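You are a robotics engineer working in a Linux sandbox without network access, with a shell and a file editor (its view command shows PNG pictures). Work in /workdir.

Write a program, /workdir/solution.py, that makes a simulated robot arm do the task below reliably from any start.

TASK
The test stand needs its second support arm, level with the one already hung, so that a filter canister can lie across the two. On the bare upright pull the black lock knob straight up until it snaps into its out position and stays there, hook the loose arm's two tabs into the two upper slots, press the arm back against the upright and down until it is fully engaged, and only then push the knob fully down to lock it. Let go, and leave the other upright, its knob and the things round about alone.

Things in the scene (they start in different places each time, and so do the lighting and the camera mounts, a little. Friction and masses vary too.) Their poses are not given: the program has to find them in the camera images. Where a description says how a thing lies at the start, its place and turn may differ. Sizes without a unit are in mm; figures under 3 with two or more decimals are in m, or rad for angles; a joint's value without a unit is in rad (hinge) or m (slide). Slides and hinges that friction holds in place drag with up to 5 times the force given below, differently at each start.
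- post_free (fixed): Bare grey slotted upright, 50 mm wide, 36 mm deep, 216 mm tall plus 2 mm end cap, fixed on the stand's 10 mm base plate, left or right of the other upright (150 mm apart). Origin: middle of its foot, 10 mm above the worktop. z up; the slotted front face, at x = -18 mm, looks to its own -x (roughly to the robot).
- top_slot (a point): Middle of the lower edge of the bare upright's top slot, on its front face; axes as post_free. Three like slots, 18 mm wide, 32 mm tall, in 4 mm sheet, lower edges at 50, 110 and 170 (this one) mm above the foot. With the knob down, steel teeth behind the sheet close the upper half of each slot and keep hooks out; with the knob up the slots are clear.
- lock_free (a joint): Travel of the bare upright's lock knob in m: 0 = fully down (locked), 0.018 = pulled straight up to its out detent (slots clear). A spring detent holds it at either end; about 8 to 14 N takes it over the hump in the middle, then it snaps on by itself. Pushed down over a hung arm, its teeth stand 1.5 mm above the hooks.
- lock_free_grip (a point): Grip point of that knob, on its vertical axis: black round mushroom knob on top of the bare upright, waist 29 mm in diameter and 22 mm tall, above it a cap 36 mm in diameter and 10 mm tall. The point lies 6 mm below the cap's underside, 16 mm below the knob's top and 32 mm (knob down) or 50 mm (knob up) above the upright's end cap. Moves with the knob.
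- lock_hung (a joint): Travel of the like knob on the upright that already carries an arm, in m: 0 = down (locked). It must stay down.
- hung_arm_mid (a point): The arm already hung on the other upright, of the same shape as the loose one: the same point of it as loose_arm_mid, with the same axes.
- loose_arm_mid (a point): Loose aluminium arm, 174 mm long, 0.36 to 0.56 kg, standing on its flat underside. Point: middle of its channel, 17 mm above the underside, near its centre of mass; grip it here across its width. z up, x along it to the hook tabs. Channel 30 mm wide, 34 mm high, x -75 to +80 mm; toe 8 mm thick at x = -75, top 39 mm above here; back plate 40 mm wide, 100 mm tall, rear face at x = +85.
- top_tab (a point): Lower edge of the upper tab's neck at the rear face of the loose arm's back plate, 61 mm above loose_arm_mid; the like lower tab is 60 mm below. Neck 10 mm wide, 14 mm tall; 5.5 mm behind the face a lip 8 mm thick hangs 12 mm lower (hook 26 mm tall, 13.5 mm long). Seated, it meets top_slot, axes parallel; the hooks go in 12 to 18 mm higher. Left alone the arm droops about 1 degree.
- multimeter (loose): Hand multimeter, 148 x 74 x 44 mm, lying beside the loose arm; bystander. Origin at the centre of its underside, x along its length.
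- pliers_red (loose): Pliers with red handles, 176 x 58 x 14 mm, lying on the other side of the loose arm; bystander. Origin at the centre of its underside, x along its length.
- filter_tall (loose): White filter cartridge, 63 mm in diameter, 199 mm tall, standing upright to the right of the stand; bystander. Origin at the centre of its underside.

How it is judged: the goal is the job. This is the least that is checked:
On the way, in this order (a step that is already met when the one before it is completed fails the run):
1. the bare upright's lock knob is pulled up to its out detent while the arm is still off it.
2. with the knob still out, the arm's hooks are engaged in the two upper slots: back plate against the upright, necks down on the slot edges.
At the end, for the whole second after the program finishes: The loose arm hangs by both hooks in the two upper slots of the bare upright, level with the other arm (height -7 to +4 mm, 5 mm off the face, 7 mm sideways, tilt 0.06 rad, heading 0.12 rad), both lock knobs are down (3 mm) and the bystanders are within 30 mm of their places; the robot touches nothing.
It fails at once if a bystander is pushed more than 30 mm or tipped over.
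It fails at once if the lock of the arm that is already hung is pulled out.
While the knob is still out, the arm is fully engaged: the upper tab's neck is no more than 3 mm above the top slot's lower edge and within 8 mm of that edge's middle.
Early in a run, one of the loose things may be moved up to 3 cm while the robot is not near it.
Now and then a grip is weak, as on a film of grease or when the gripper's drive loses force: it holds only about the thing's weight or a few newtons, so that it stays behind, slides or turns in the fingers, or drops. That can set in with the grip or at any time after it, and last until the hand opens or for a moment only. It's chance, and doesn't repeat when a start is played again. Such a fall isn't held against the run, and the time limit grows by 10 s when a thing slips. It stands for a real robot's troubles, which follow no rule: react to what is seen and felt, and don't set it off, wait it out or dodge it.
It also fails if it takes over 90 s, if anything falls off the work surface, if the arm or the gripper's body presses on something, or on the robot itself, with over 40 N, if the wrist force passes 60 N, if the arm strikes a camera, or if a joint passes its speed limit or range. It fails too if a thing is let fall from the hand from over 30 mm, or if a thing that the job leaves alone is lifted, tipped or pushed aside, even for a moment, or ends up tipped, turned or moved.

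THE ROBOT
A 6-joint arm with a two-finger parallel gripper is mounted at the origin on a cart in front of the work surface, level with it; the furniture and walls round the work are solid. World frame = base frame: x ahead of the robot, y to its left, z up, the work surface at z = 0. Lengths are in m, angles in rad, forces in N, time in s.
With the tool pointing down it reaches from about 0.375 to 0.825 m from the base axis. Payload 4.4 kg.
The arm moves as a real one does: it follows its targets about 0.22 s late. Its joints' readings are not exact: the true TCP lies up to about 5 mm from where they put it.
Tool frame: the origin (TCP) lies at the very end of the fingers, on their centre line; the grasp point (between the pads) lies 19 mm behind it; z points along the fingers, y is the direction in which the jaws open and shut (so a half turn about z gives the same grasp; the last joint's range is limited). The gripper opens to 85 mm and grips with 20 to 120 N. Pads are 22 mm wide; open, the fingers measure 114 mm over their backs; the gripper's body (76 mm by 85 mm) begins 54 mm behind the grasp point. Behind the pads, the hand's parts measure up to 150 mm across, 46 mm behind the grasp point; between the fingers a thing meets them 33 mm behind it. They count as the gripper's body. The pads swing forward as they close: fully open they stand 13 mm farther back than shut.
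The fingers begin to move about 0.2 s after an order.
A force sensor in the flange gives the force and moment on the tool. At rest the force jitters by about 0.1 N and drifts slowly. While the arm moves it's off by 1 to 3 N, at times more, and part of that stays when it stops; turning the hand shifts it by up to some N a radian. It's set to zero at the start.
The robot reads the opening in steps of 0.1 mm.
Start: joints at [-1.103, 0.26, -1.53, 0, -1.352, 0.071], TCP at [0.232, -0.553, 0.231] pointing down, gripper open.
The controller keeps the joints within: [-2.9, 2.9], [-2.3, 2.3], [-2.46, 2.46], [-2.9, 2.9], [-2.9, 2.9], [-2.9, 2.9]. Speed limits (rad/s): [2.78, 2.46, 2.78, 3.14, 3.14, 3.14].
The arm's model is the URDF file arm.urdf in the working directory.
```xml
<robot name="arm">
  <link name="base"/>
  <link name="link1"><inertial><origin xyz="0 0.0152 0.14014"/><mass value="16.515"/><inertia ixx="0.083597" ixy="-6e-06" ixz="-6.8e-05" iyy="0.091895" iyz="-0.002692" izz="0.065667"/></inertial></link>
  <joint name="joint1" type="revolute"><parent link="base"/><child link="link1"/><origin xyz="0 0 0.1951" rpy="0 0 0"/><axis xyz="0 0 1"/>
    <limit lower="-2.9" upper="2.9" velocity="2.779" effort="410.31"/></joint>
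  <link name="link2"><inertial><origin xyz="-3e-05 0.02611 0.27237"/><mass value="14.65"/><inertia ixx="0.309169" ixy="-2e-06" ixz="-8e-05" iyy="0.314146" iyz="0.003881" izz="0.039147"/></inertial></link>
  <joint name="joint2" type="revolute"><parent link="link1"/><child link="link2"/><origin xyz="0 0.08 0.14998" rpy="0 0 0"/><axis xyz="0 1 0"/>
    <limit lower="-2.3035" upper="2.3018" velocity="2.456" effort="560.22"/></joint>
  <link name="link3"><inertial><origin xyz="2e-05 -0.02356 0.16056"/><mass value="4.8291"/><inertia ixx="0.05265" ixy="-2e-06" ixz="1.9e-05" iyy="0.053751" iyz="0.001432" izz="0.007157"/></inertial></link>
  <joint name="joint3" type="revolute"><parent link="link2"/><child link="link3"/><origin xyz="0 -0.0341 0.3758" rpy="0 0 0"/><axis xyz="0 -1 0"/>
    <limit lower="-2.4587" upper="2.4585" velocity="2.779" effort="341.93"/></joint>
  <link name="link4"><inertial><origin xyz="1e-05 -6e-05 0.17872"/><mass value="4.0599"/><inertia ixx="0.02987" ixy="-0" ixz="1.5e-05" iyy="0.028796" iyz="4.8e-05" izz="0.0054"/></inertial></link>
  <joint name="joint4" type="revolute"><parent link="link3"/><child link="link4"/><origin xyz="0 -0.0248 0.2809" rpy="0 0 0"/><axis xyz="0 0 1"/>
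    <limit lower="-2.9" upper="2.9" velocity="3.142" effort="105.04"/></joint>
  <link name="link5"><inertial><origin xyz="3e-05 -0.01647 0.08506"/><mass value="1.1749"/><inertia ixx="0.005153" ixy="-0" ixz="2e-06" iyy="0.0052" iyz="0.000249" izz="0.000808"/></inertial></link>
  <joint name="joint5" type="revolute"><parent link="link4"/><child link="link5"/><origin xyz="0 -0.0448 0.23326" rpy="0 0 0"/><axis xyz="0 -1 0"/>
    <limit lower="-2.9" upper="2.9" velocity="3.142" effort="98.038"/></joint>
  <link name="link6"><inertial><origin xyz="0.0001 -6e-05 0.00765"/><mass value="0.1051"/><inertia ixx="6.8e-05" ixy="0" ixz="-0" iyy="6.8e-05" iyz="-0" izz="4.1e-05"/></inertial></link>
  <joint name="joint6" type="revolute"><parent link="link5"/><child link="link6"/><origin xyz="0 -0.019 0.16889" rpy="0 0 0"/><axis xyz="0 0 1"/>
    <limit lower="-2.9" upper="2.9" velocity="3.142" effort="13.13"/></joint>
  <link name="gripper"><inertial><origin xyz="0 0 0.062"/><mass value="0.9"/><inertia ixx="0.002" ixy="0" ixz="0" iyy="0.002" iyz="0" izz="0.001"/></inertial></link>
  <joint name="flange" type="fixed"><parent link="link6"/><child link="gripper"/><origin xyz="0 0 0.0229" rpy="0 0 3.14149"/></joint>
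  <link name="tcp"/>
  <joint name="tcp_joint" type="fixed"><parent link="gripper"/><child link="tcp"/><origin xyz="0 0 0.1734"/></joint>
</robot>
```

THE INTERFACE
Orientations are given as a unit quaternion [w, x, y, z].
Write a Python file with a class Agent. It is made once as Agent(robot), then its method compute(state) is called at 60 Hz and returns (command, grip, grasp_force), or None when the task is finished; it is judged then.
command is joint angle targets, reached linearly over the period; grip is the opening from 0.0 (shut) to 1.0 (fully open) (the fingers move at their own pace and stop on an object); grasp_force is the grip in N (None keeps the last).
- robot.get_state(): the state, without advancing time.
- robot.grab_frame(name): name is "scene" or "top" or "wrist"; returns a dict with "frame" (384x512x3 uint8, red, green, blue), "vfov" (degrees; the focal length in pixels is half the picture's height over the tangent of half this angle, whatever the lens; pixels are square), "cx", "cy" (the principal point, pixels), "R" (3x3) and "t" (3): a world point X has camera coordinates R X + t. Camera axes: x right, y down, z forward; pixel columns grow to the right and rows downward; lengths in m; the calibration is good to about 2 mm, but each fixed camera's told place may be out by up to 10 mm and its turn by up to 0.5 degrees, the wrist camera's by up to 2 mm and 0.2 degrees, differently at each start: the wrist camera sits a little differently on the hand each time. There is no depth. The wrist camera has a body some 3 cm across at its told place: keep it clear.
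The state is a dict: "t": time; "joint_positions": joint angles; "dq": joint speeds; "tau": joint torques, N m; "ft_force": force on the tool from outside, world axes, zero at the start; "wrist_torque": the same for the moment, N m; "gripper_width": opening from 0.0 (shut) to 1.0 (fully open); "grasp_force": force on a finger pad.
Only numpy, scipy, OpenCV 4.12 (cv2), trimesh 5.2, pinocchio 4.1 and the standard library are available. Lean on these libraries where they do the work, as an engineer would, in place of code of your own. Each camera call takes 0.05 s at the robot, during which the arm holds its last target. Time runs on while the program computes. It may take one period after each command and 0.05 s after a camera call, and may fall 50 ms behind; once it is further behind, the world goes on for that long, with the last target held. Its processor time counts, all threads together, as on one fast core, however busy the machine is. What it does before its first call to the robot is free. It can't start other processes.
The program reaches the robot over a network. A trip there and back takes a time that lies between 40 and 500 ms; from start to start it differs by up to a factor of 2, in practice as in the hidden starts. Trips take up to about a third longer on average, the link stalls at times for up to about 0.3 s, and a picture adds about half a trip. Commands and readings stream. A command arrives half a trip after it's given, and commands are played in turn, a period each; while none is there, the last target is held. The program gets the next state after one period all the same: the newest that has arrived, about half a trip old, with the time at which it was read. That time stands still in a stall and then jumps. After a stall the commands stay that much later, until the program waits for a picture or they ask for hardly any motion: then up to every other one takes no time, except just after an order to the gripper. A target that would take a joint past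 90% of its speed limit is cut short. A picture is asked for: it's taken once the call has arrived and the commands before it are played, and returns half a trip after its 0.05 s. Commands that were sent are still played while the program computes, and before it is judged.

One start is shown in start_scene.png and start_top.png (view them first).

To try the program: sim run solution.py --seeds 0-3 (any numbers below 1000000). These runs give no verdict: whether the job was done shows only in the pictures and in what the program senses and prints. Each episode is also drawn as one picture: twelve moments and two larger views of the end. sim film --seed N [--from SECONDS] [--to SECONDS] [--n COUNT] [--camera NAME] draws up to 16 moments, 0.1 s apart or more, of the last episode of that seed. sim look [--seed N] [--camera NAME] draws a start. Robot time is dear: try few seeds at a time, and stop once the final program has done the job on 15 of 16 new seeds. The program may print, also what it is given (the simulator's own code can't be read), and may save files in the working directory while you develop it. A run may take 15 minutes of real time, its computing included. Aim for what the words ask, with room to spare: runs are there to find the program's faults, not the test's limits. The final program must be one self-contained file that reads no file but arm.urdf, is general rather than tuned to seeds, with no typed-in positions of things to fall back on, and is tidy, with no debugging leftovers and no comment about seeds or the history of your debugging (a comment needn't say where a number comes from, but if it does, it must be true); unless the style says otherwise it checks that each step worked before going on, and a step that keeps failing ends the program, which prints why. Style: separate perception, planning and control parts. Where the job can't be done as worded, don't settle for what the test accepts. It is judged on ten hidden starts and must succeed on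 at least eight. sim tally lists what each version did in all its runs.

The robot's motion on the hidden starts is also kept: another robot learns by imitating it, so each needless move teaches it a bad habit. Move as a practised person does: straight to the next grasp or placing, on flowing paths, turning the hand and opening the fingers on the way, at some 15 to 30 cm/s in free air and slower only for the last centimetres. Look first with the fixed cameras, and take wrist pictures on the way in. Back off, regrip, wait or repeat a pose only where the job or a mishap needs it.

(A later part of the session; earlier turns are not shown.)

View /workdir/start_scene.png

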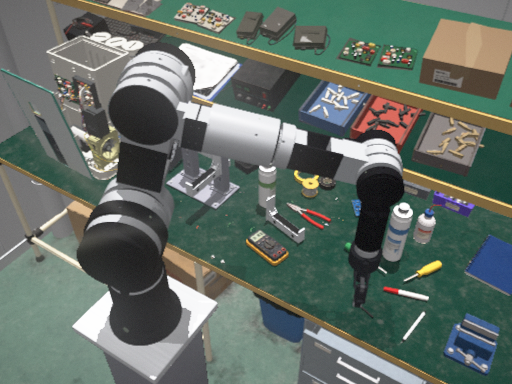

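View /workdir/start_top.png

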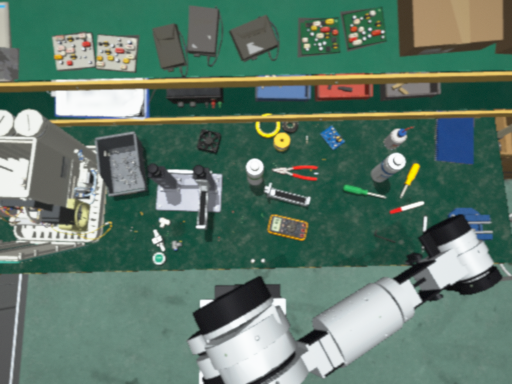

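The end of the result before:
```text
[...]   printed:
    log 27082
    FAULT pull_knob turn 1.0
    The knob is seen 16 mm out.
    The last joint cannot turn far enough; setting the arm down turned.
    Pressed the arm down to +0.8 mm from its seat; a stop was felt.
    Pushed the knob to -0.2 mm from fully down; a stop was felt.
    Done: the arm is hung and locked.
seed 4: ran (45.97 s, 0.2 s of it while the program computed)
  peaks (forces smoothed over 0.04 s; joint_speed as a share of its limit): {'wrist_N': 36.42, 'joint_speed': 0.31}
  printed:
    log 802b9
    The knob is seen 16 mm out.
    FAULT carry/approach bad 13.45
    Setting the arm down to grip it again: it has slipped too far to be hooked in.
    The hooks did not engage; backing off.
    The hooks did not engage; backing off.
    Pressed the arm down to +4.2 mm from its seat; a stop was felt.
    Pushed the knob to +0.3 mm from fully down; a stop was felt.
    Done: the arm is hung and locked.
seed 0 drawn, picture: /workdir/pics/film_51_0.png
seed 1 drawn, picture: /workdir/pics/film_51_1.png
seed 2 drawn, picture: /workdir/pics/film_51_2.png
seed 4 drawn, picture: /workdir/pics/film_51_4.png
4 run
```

```bash
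cd /workdir && python dev/show.py 802b9 | cut -c1-200 | sed -n 18,110p; echo; python dev/show.py 56d72 | cut -c1-200 | sed -n 20,130p
```

View /workdir/pics/m.png

```text
  PIC 3 wrist 8.4333
  PIC 4 top 8.5667
     fit [ 0.548 -0.196  0.017] [ 0.    -0.    -2.402] 0.76 345
8.29 hang_arm/bring_arm/pick/approach/until [ 0.643  0.258  0.292 -0.095  0.297] [ 0.1  0.9 -0.8] F [ 4.9 -1.8 -0.4] M [-0.02  0.04  0.02] w 43.2 g 0 cpu 149
  PIC 5 wrist 11.1
     fit [ 0.557 -0.199  0.015] [ 0.    -0.    -2.378] 0.91 169
10.97 hang_arm/bring_arm/pick/approach/until [ 0.52  -0.129  0.152  0.663  0.036] [ 11.3 -57.5 -53.8] F [9.7 0.  1.2] M [-0.03 -0.25  0.1 ] w 54.0 g 0 cpu 42
12.08 hang_arm/bring_arm/pick/grip/until [ 0.556 -0.201  0.028  0.763  0.001] [-1.2  0.1 -6.5] F [10.1  0.  -0.3] M [ 0.   -0.31  0.12] w 49.0 g 0 cpu 0
  PIC 6 wrist 12.7833
     fit [ 0.559 -0.2    0.019] [ 0.004 -0.03  -2.371] 0.85 99
12.57 hang_arm/bring_arm/carry/until [ 0.558 -0.201  0.024  0.764  0.002] [-2.7  0.8 -2.7] F [10.5  7.4 31.9] M [ 1.3  -0.26  0.07] w 28.9 g 77 cpu 128
  PIC 7 wrist 13.4917
     fit [ 0.553 -0.199  0.043] [-0.005 -0.051 -2.355] 0.85 100
13.35 hang_arm/bring_arm/carry/approach/until [ 0.553 -0.2    0.037  0.767 -0.005] [-18.8   4.8  54.8] F [ 7.8  1.1 -5.1] M [ 0.04 -0.28  0.1 ] w 28.9 g 74 cpu 19
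15.79 hang_arm/bring_arm/set_down/approach/until [0.474 0.252 0.178 3.014 0.003] [ 22.6  20.8 -35.1] F [ 4.2  9.3 -4. ] M [ 0.37 -0.14  0.07] w 28.9 g 74 cpu 91
19.37 hang_arm/bring_arm/set_down/push [ 0.56  -0.201  0.065  0.764  0.006] [ -4.1   1.2 -19.2] F [ 9.4 -0.3 -3.3] M [-0.03 -0.3   0.1 ] w 28.9 g 74 cpu 0
23.18 hang_arm/bring_arm/set_down/release/until [ 0.557 -0.199  0.026  0.763  0.004] [-0.4 -0.2  0. ] F [ 9.5  0.1 -3.9] M [ 0.   -0.29  0.11] w 28.9 g 74 cpu 0
23.54 hang_arm/bring_arm/set_down/find_arm_again/approach/until [ 0.557 -0.199  0.025  0.763  0.003] [-0.4 -0.2  0.9] F [ 9.1 -0.   0.7] M [-0.01 -0.27  0.1 ] w 42.1 g 0 cpu 0
  PIC 8 wrist 24.5833
     fit [ 0.557 -0.198  0.018] [ 0.    -0.    -2.377] 0.93 277
  PIC 9 wrist 24.7
     fit [ 0.557 -0.198  0.018] [ 0.    -0.    -2.377] 0.92 281
24.44 hang_arm/bring_arm/pick/approach/until [ 0.556 -0.199  0.105  0.763  0.006] [-0.3 -0.3 14.9] F [ 9.5  0.1 -0.2] M [ 0.02 -0.27  0.09] w 54.0 g 0 cpu 167
26.07 hang_arm/bring_arm/pick/grip/until [ 0.554 -0.2    0.027  0.764 -0.002] [ 1.2  0.1 -3.1] F [ 9.4  0.5 -0.3] M [ 0.   -0.3   0.11] w 49.0 g 0 cpu 0
  PIC 10 wrist 26.7583
     fit [ 0.557 -0.198  0.019] [ 0.001 -0.031 -2.372] 0.85 104
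26.58 hang_arm/bring_arm/carry/until [ 0.555 -0.2    0.024  0.765 -0.001] [-0.   0.6 -0. ] F [11.8  6.3 30.5] M [ 0.91 -0.82  0.08] w 28.9 g 75 cpu 81
  PIC 11 wrist 27.4667
     fit [ 0.553 -0.197  0.046] [-0.006 -0.047 -2.359] 0.84 104
27.32 hang_arm/bring_arm/carry/approach/until [ 0.551 -0.199  0.04   0.765 -0.005] [-9.   7.6 58.7] F [10.2  0.9 -5.4] M [ 0.01 -0.31  0.1 ] w 28.9 g 74 cpu 11
  PIC 12 wrist 29.975
     fit [0.486 0.264 0.152] [-0.003 -0.036 -0.098] 0.84 106
29.77 hang_arm/bring_arm/hook/until [ 0.482  0.254  0.181  3.015 -0.001] [ 17.   18.2 -39.7] F [ 4.9  8.6 -3.5] M [ 0.38 -0.13  0.07] w 28.6 g 80 cpu 22
31.01 hang_arm/bring_arm/hook/push [ 0.525  0.27   0.14   3.048 -0.001] [ 5.1 -0.8  0.6] F [ 3.6  8.5 -5.1] M [ 0.26 -0.12  0.05] w 28.6 g 80 cpu 1
31.62 hang_arm/bring_arm/hook/approach/until [ 0.536  0.269  0.141  3.049 -0.   ] [-2.   0.4  0.2] F [-2.3  9.6 -5.3] M [0.41 0.81 0.09] w 28.6 g 80 cpu 0
  PIC 13 wrist 32.5333
     fit [0.502 0.272 0.134] [ 0.001 -0.041 -0.085] 0.82 106
32.39 hang_arm/bring_arm/hook/until [ 0.508  0.271  0.142  3.049 -0.   ] [-8.7  1.7 -1.1] F [ 4.2  8.7 -4.8] M [ 0.28 -0.08  0.06] w 28.6 g 80 cpu 14
33.58 hang_arm/bring_arm/hook/push [ 0.525  0.27   0.136  3.048 -0.002] [ 5.1 -0.8  0.9] F [ 3.9  8.4 -4.7] M [ 0.25 -0.12  0.07] w 28.6 g 80 cpu 0
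33.84 hang_arm/bring_arm/hook [ 0.53   0.27   0.137  3.048 -0.002] [ 5.3 -1.3 -0.7] F [ 4.5  8.9 -4.3] M [ 0.27 -0.12  0.07] w 28.6 g 80 cpu 0
34.08 hang_arm/bring_arm/hook/push [ 0.533  0.27   0.136  3.048 -0.   ] [ 2.3 -0.5  0.1] F [ 4.4  8.8 -4.6] M [ 0.28 -0.14  0.07] w 28.6 g 80 cpu 1
34.49 hang_arm/bring_arm/hook/approach/until [ 0.536  0.269  0.137  3.048 -0.   ] [-2.  -0.  -0.5] F [-4.3 10.1 -6.2] M [0.48 1.1  0.13] w 28.6 g 80 cpu 2
  PIC 14 wrist 35.5083
     fit [0.501 0.273 0.134] [ 0.004 -0.039 -0.088] 0.84 105
35.34 hang_arm/bring_arm/hook/until [0.508 0.272 0.141 3.047 0.001] [-8.9  1.   0.2] F [ 4.   8.6 -5.5] M [ 0.28 -0.11  0.06] w 28.6 g 80 cpu 20
36.58 hang_arm/bring_arm/hook/push [ 0.525  0.27   0.145  3.048 -0.   ] [ 5.9 -0.3  0.8] F [ 4.1  8.8 -4.5] M [ 0.26 -0.12  0.07] w 28.6 g 80 cpu 1
37.27 hang_arm/bring_arm/hook [ 0.538  0.269  0.145  3.049 -0.001] [ 4.7 -0.2  0.1] F [ 3.6  8.9 -4.6] M [ 0.28 -0.11  0.06] w 28.6 g 80 cpu 0
37.47 hang_arm/bring_arm/hook/push [ 0.541  0.269  0.145  3.048 -0.001] [ 1.6  0.  -0. ] F [ 4.2  9.2 -4.8] M [ 0.27 -0.13  0.08] w 28.6 g 80 cpu 0
38.74 hang_arm/bring_arm/hook/press_down/push [0.549 0.268 0.145 3.049 0.   ] [ 0.4  0.2 -0.4] F [-2.5 10.6 -5.3] M [0.48 0.66 0.03] w 28.6 g 80 cpu 0
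38.83 hang_arm/bring_arm/hook/press_down [0.549 0.267 0.145 3.049 0.001] [-1.3 -0.6 -3.8] F [-8.6 11.5 -3.1] M [ 0.65  1.48 -0.06] w 28.6 g 81 cpu 0
38.92 hang_arm/bring_arm/hook/press_down/push [0.549 0.267 0.145 3.049 0.003] [-1.4 -0.5 -3.8] F [-12.1  10.8  -1.7] M [ 0.5   2.02 -0.2 ] w 28.6 g 81 cpu 0
  PIC 15 wrist 40.35
     fit [0.542 0.268 0.119] [ 0.002  0.001 -0.09 ] 0.68 113
     fit [0.546 0.268 0.121] [ 0.001 -0.06  -0.088] 0.79 118
40.12 hang_arm/let_go/release/until [0.549 0.267 0.13  3.048 0.001] [-2.2 -0.5 -1.7] F [-6.4  9.6  7.5] M [ 0.33  1.05 -0.15] w 28.6 g 82 cpu 39
40.72 hang_arm/let_go/until [0.549 0.267 0.129 3.048 0.001] [-2.1 -0.4 -0.3] F [4.7 8.6 0.5] M [ 0.27 -0.15  0.06] w 43.0 g 0 cpu 19
  PIC 16 wrist 41.4583
     fit [0.54  0.268 0.121] [ 0.002 -0.    -0.096] 0.67 211
     fit [0.545 0.268 0.119] [ 0.002 -0.051 -0.095] 0.82 221
41.32 press_knob/approach/until [0.546 0.265 0.155 3.047 0.007] [ 8.4  2.1 68.5] F [ 4.7  8.9 -1.2] M [ 0.25 -0.11  0.06] w 54.0 g 0 cpu 32
42.71 press_knob/push [ 0.642  0.26   0.326  3.048 -0.002] [  1.1  -0.7 -17.5] F [4.9 8.8 0.5] M [ 0.29 -0.16  0.06] w 0.0 g 0 cpu 1
43.86 press_knob/approach/until [ 0.644  0.259  0.298  3.048 -0.   ] [-0.1  0.3  0. ] F [3.3 9.  7.8] M [0.32 0.08 0.07] w 0.0 g 4 cpu 0

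     fit [ 0.464 -0.257  0.017] [ 0.    -0.    -1.237] 0.96 353
6.88 hang_arm/bring_arm/pick/approach/until [ 0.599  0.083  0.292 -0.207  0.3  ] [ 0.2  0.7 -0.6] F [-9.5 -2.9 -3.4] M [-0.07  0.55  0.02] w 43.2 g 0 cpu 284
  PIC 5 wrist 9.275
     fit [ 0.461 -0.254  0.017] [ 0.001  0.    -1.221] 0.98 307
9.14 hang_arm/bring_arm/pick/approach/until [ 0.483 -0.228  0.178 -1.114  0.281] [-14.8 -31.7 -70.6] F [ 0.2 -0.5 -1.7] M [ 0.16  0.14 -0.01] w 54.0 g 0 cpu 60
10.22 hang_arm/bring_arm/pick/grip/until [ 0.462 -0.26   0.032 -1.221  0.267] [ 1.5 -0.4 -5.8] F [-0.1 -0.7 -3.1] M [ 0.17  0.08 -0.  ] w 49.0 g 0 cpu 0
  PIC 6 wrist 10.8
     fit [ 0.462 -0.256  0.016] [ 0.004 -0.008 -1.218] 0.89 153
10.68 hang_arm/bring_arm/carry/until [ 0.464 -0.261  0.026 -1.221  0.27 ] [0.  0.1 0.3] F [-1.6  4.5 16.6] M [ 0.27  0.11 -0.06] w 28.8 g 77 cpu 46
  PIC 7 wrist 11.4833
     fit [ 0.458 -0.256  0.041] [ 0.001 -0.007 -1.211] 0.89 153
11.36 hang_arm/bring_arm/carry/approach/until [ 0.459 -0.26   0.043 -1.218  0.266] [-13.4  18.7  39. ] F [-0.4 -0.8 -8.8] M [ 0.44  0.22 -0.01] w 28.8 g 74 cpu 37
  PIC 8 wrist 13.1583
     fit [0.432 0.088 0.133] [ 0.009 -0.02  -0.235] 0.83 153
13.04 hang_arm/bring_arm/hook/until [ 0.433  0.078  0.141 -0.252  0.28 ] [24.1 35.   1.1] F [-8.7 -2.7 -6.7] M [0.08 0.74 0.05] w 28.8 g 74 cpu 17
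14.03 hang_arm/let_go/release/until [ 0.482  0.109  0.142 -0.208  0.269] [ 7.3 -1.3  0.9] F [-10.   -2.5  -2.7] M [-0.06  0.53  0.03] w 21.9 g 0 cpu 0
14.58 hang_arm/let_go/until [ 0.491  0.107  0.143 -0.208  0.271] [ 0.2 -0.1 -0.2] F [-9.8 -3.2 -2.9] M [-0.08  0.54  0.02] w 43.0 g 0 cpu 25
  PIC 9 wrist 15.2833
     fit [0.501 0.105 0.121] [ 0.005 -0.003 -0.191] 0.15 262
     fit [0.488 0.108 0.12 ] [ 0.003 -0.124 -0.201] 0.15 261
15.17 hang_arm/let_go/until [ 0.491  0.107  0.165 -0.207  0.264] [ 6.  -0.6 64.2] F [-10.6  -2.5  -3.3] M [-0.07  0.55  0.02] w 54.0 g 0 cpu 60
  PIC 10 wrist 15.5
     fit [0.495 0.106 0.119] [ 0.005 -0.001 -0.232] 0.25 288
     fit [0.485 0.108 0.112] [ 0.01  -0.096 -0.245] 0.37 306
15.39 hang_arm/find_arm_again/approach/until [ 0.497  0.108  0.214 -0.207  0.278] [ 6.3 -3.3 42.2] F [-8.8 -3.6 -1.5] M [-0.06  0.49  0.02] w 54.0 g 0 cpu 69
  PIC 11 wrist 16.4
     fit [0.681 0.191 0.03 ] [-1.53   0.021  1.355] 0.42 284
     fit [0.542 0.208 0.015] [ 1.57  -0.064 -1.766] 0.52 334
     fit [0.542 0.208 0.015] [ 1.57  -0.056 -1.765] 0.49 335
     fit [ 0.539  0.199 -0.012] [ 1.65   0.294 -1.805] 0.5 282
     fit [0.54  0.189 0.029] [-1.569 -0.025  1.369] 0.53 278
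     fit [0.545 0.137 0.01 ] [ 1.566 -0.027 -1.385] 0.23 313
     fit [0.514 0.085 0.024] [-1.582 -0.069  2.587] 0.26 333
     fit [0.54  0.183 0.033] [-1.569 -0.143 -1.76 ] 0.41 326
     fit [0.545 0.137 0.008] [ 1.58   0.092 -1.413] 0.19 284
     fit [0.469 0.108 0.012] [ 0.087 -0.029  2.883] 0.62 349
     fit [0.54  0.189 0.028] [-1.546 -0.026  1.377] 0.52 321
     fit [0.434 0.119 0.018] [ 0.028 -0.008 -0.254] 0.79 363
16.29 hang_arm/bring_arm/pick/approach/until [0.497 0.104 0.325 0.159 0.206] [-7.8  1.4  5.3] F [-11.9  -6.9  -2.2] M [-0.25  0.57  0.09] w 54.0 g 0 cpu 1328
  PIC 12 wrist 18.1
     fit [0.448 0.116 0.02 ] [ 0.028 -0.008 -0.254] 0.84 316
17.96 hang_arm/bring_arm/pick/approach/until [ 0.456  0.113  0.186 -0.12   0.262] [-13.2   2.3 -77.6] F [-11.2  -2.3  -0.8] M [-0.11  0.54  0.03] w 54.0 g 0 cpu 52
19.14 hang_arm/bring_arm/pick/grip/until [ 0.455  0.114  0.037 -0.253  0.278] [-0.9 -0.5 -7.9] F [-9.5 -3.  -2.8] M [-0.05  0.52  0.02] w 49.0 g 0 cpu 1
  PIC 13 wrist 19.7333
     fit [0.45  0.114 0.021] [ 0.003 -0.075 -0.252] 0.85 155
19.62 hang_arm/bring_arm/carry/until [ 0.454  0.113  0.029 -0.253  0.277] [0.4 0.2 0.6] F [-10.6  -0.4   2.7] M [0.33 0.58 0.1 ] w 28.9 g 73 cpu 36
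  PIC 14 wrist 20.4167
     fit [0.446 0.11  0.046] [-0.004 -0.083 -0.25 ] 0.84 157
20.28 hang_arm/bring_arm/carry/approach/until [ 0.45   0.11   0.045 -0.252  0.272] [-1.5  4.8 56. ] F [-9.5 -3.4 -8. ] M [0.02 0.78 0.01] w 28.9 g 74 cpu 21
  PIC 15 wrist 20.725
     fit [0.445 0.112 0.093] [ 0.006 -0.092 -0.24 ] 0.83 157
20.60 hang_arm/bring_arm/hook/until [ 0.45   0.111  0.095 -0.245  0.282] [-5.3  5.5 37.8] F [-7.9 -2.7 -7.2] M [0.03 0.66 0.02] w 28.9 g 74 cpu 23
21.83 hang_arm/bring_arm/hook/push [ 0.486  0.108  0.143 -0.208  0.269] [ 5.8 -0.9 -0.2] F [-9.3 -2.4 -7.1] M [-0.02  0.75  0.03] w 28.9 g 74 cpu 0
22.15 hang_arm/bring_arm/hook [ 0.493  0.107  0.143 -0.207  0.27 ] [ 5.8 -1.2 -0.2] F [-10.   -2.7  -7.7] M [-0.01  0.77  0.04] w 28.9 g 74 cpu 0
22.35 hang_arm/bring_arm/hook/approach/until [ 0.493  0.107  0.14  -0.208  0.264] [-1.9  0.6  2.1] F [-44.8   6.4  -2.3] M [1.21 5.49 0.15] w 28.9 g 76 cpu 0
  PIC 16 wrist 23.2833
     fit [0.463 0.114 0.137] [ 0.01  -0.084 -0.207] 0.81 157
23.16 hang_arm/bring_arm/hook/until [ 0.471  0.113  0.143 -0.209  0.272] [-9.   0.9 -0.7] F [-10.5  -2.5  -7.9] M [-0.02  0.85  0.01] w 28.9 g 74 cpu 22
24.57 hang_arm/bring_arm/hook/push [ 0.487  0.108  0.139 -0.207  0.271] [ 8.8 -1.7 -0.5] F [-9.7 -2.7 -7.3] M [-0.    0.76  0.03] w 28.9 g 74 cpu 1
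24.95 hang_arm/bring_arm/hook/approach/until [ 0.493  0.107  0.138 -0.208  0.269] [-1.9  0.6  0.5] F [-16.5  -1.1  -7.2] M [0.25 1.74 0.07] w 28.9 g 74 cpu 0
  PIC 17 wrist 26.175
     fit [0.46  0.115 0.137] [ 0.008 -0.081 -0.205] 0.84 157
25.98 hang_arm/bring_arm/hook/until [ 0.466  0.114  0.145 -0.206  0.275] [-4.6 -0.6 -2.2] F [-9.8 -2.9 -6.5] M [-0.02  0.77  0.02] w 28.9 g 76 cpu 28
27.45 hang_arm/bring_arm/hook/push [ 0.487  0.108  0.148 -0.207  0.269] [ 9.1 -1.4 -0.6] F [-9.6 -2.9 -7.1] M [-0.02  0.75  0.03] w 28.9 g 76 cpu 0
27.78 hang_arm/bring_arm/hook/approach/until [ 0.492  0.106  0.146 -0.208  0.268] [-1.9  0.9  0.6] F [-17.3  -0.8  -6.3] M [0.29 1.88 0.08] w 28.9 g 77 cpu 1
  PIC 18 wrist 28.9333
     fit [0.461 0.115 0.138] [ 0.012 -0.091 -0.2  ] 0.82 157
28.68 hang_arm/bring_arm/hook/until [ 0.47   0.112  0.144 -0.209  0.271] [-8.6  1.3 -1.6] F [-9.6 -2.5 -7.4] M [0.01 0.8  0.02] w 28.9 g 76 cpu 22
30.02 hang_arm/bring_arm/hook/push [ 0.487  0.112  0.142 -0.207  0.268] [ 5.9 -0.2  0.7] F [-9.8 -2.9 -7.7] M [-0.01  0.77  0.03] w 28.9 g 76 cpu 0
30.15 hang_arm/bring_arm/hook [ 0.49   0.112  0.143 -0.207  0.27 ] [ 5.8 -0.8 -0.4] F [-10.  -3.  -7.] M [-0.01  0.75  0.01] w 28.9 g 76 cpu 0
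30.33 hang_arm/bring_arm/hook/approach/until [ 0.493  0.112  0.143 -0.208  0.269] [-2.   0.4 -0.1] F [-25.4   0.5  -3.7] M [0.52 3.02 0.1 ] w 28.9 g 77 cpu 0
  PIC 19 wrist 31.2833
     fit [0.463 0.115 0.137] [ 0.012 -0.091 -0.201] 0.82 157
31.14 hang_arm/bring_arm/hook/until [ 0.47   0.114  0.143 -0.209  0.272] [-8.2 -0.5 -0.8] F [-10.  -3.  -7.] M [-0.02  0.84  0.  ] w 28.9 g 76 cpu 15
32.49 hang_arm/bring_arm/hook/push [ 0.486  0.103  0.143 -0.208  0.27 ] [ 7.8 -1.7 -0.6] F [-9.8 -2.4 -7.6] M [-0.01  0.76  0.03] w 28.9 g 76 cpu 0
32.87 hang_arm/bring_arm/hook/approach/until [ 0.492  0.102  0.142 -0.207  0.269] [-2.   0.4  0.1] F [-15.8   1.3  -7. ] M [0.77 1.83 0.46] w 28.9 g 76 cpu 0
  PIC 20 wrist 33.9
     fit [0.462 0.114 0.138] [ 0.009 -0.097 -0.198] 0.82 159
33.73 hang_arm/bring_arm/set_down/approach/until [ 0.47   0.112  0.143 -0.208  0.272] [-8.1  1.8 -0.9] F [-10.2  -2.6  -7.7] M [-0.01  0.82  0.02] w 28.9 g 76 cpu 26
36.72 hang_arm/bring_arm/set_down/push [ 0.468 -0.262  0.066 -1.221  0.273] [ -4.    1.1 -18.3] F [ 0.5 -0.7 -7. ] M [ 0.4   0.13 -0.01] w 28.9 g 76 cpu 0
38.81 hang_arm/bring_arm/set_down [ 0.463 -0.261  0.037 -1.222  0.268] [ 0.7  0.1 -1.8] F [ 0.7 -0.6 -7.4] M [0.4  0.14 0.  ] w 28.9 g 76 cpu 0
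38.95 hang_arm/bring_arm/set_down/push [ 0.463 -0.261  0.037 -1.222  0.268] [ 0.5  0.1 -1.2] F [ 1.2 -0.2 -7.3] M [0.41 0.14 0.01] w 28.9 g 76 cpu 0
40.42 hang_arm/bring_arm/set_down/release/until [ 0.463 -0.261  0.029 -1.22   0.269] [0.3 0.1 0. ] F [-1.7 -1.8  7.9] M [0.51 0.71 0.07] w 28.9 g 78 cpu 0
40.85 hang_arm/bring_arm/set_down/find_arm_again/approach/until [ 0.464 -0.261  0.028 -1.22   0.27 ] [0.1 0.2 0.9] F [ 0.3  0.3 -2.3] M [ 0.21  0.08 -0.01] w 43.3 g 0 cpu 0
  PIC 21 wrist 41.9167
     fit [ 0.461 -0.255  0.018] [ 0.    0.   -1.22] 0.97 269
  PIC 22 wrist 42.0333
     fit [ 0.461 -0.255  0.018] [ 0.001 -0.    -1.22 ] 0.99 274
41.80 hang_arm/bring_arm/pick/approach/until [ 0.463 -0.262  0.107 -1.224  0.273] [ 1.   1.6 12.8] F [ 0.1 -0.8 -1.9] M [0.17 0.09 0.  ] w 54.0 g 0 cpu 84
43.33 hang_arm/bring_arm/pick/grip/until [ 0.464 -0.261  0.034 -1.219  0.269] [ 0.2 -0.4 -7.5] F [ 0.8 -0.5 -2.3] M [0.19 0.08 0.01] w 49.0 g 0 cpu 0
  PIC 23 wrist 44.0167
     fit [ 0.462 -0.257  0.016] [ 0.004 -0.008 -1.216] 0.86 155
43.81 hang_arm/bring_arm/carry/until [ 0.464 -0.262  0.027 -1.219  0.271] [-0.2  0.1 -0.1] F [-2.7  5.7 20.3] M [ 0.31  0.14 -0.04] w 28.8 g 77 cpu 52
  PIC 24 wrist 44.7
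     fit [ 0.458 -0.256  0.04 ] [-0.002 -0.007 -1.209] 0.86 157
44.57 hang_arm/bring_arm/carry/approach/until [ 0.459 -0.261  0.042 -1.217  0.265] [-13.   18.6  40.4] F [-0.4 -0.2 -8.7] M [ 0.44  0.21 -0.01] w 28.8 g 74 cpu 27
  PIC 25 wrist 46.55
     fit [0.439 0.098 0.134] [ 0.007 -0.02  -0.218] 0.84 156
46.33 hang_arm/bring_arm/hook/until [ 0.433  0.074  0.143 -0.259  0.282] [28.3 38.9  0.9] F [-9.3 -2.4 -8.8] M [0.08 0.75 0.05] w 28.8 g 74 cpu 23
47.66 hang_arm/bring_arm/hook/push [ 0.487  0.108  0.144 -0.208  0.272] [ 6.2 -1.4 -0.4] F [-10.   -3.4  -7.4] M [-0.05  0.73  0.02] w 28.8 g 74 cpu 0
49.01 hang_arm/bring_arm/hook/press_down/push [ 0.507  0.104  0.144 -0.208  0.271] [ 0.1 -0.6 -0.5] F [-20.2  -0.5  -4.6] M [0.34 2.46 0.05] w 28.8 g 75 cpu 2
50.73 hang_arm/bring_arm/hook/press_down [ 0.506  0.104  0.129 -0.215  0.271] [-4.1 -2.7 -6.3] F [-24.1  -0.1   2.2] M [0.33 2.42 0.21] w 28.8 g 76 cpu 1
50.88 hang_arm/let_go/release/until [ 0.506  0.104  0.128 -0.215  0.27 ] [-4.  -2.7 -1.5] F [-31.3   1.2   9.8] M [0.33 2.85 0.22] w 28.8 g 77 cpu 0
51.31 hang_arm/let_go/until [ 0.506  0.104  0.128 -0.215  0.271] [-3.6 -2.3 -0.6] F [-9.8 -2.8 -2.6] M [-0.07  0.54  0.03] w 43.2 g 0 cpu 22
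  PIC 26 wrist 52.175
     fit [0.5   0.105 0.117] [ 0.006 -0.024 -0.205] 0.85 251
51.98 press_knob/approach/until [ 0.503  0.101  0.155 -0.209  0.265] [11.6  1.3 84.1] F [-10.2  -3.2  -3.4] M [-0.06  0.54  0.03] w 54.0 g 0 cpu 29
53.29 press_knob/push [ 0.594  0.086  0.327 -0.207  0.273] [  0.9  -1.1 -15.1] F [-8.9 -3.2 -2.6] M [-0.08  0.48  0.01] w 0.0 g 0 cpu 0
54.53 press_knob/approach/until [ 0.594  0.085  0.299 -0.208  0.271] [ 0.1 -0.6  0. ] F [-11.3  -2.6   6.4] M [-0.17  0.48  0.  ] w 0.0 g 4 cpu 2
```

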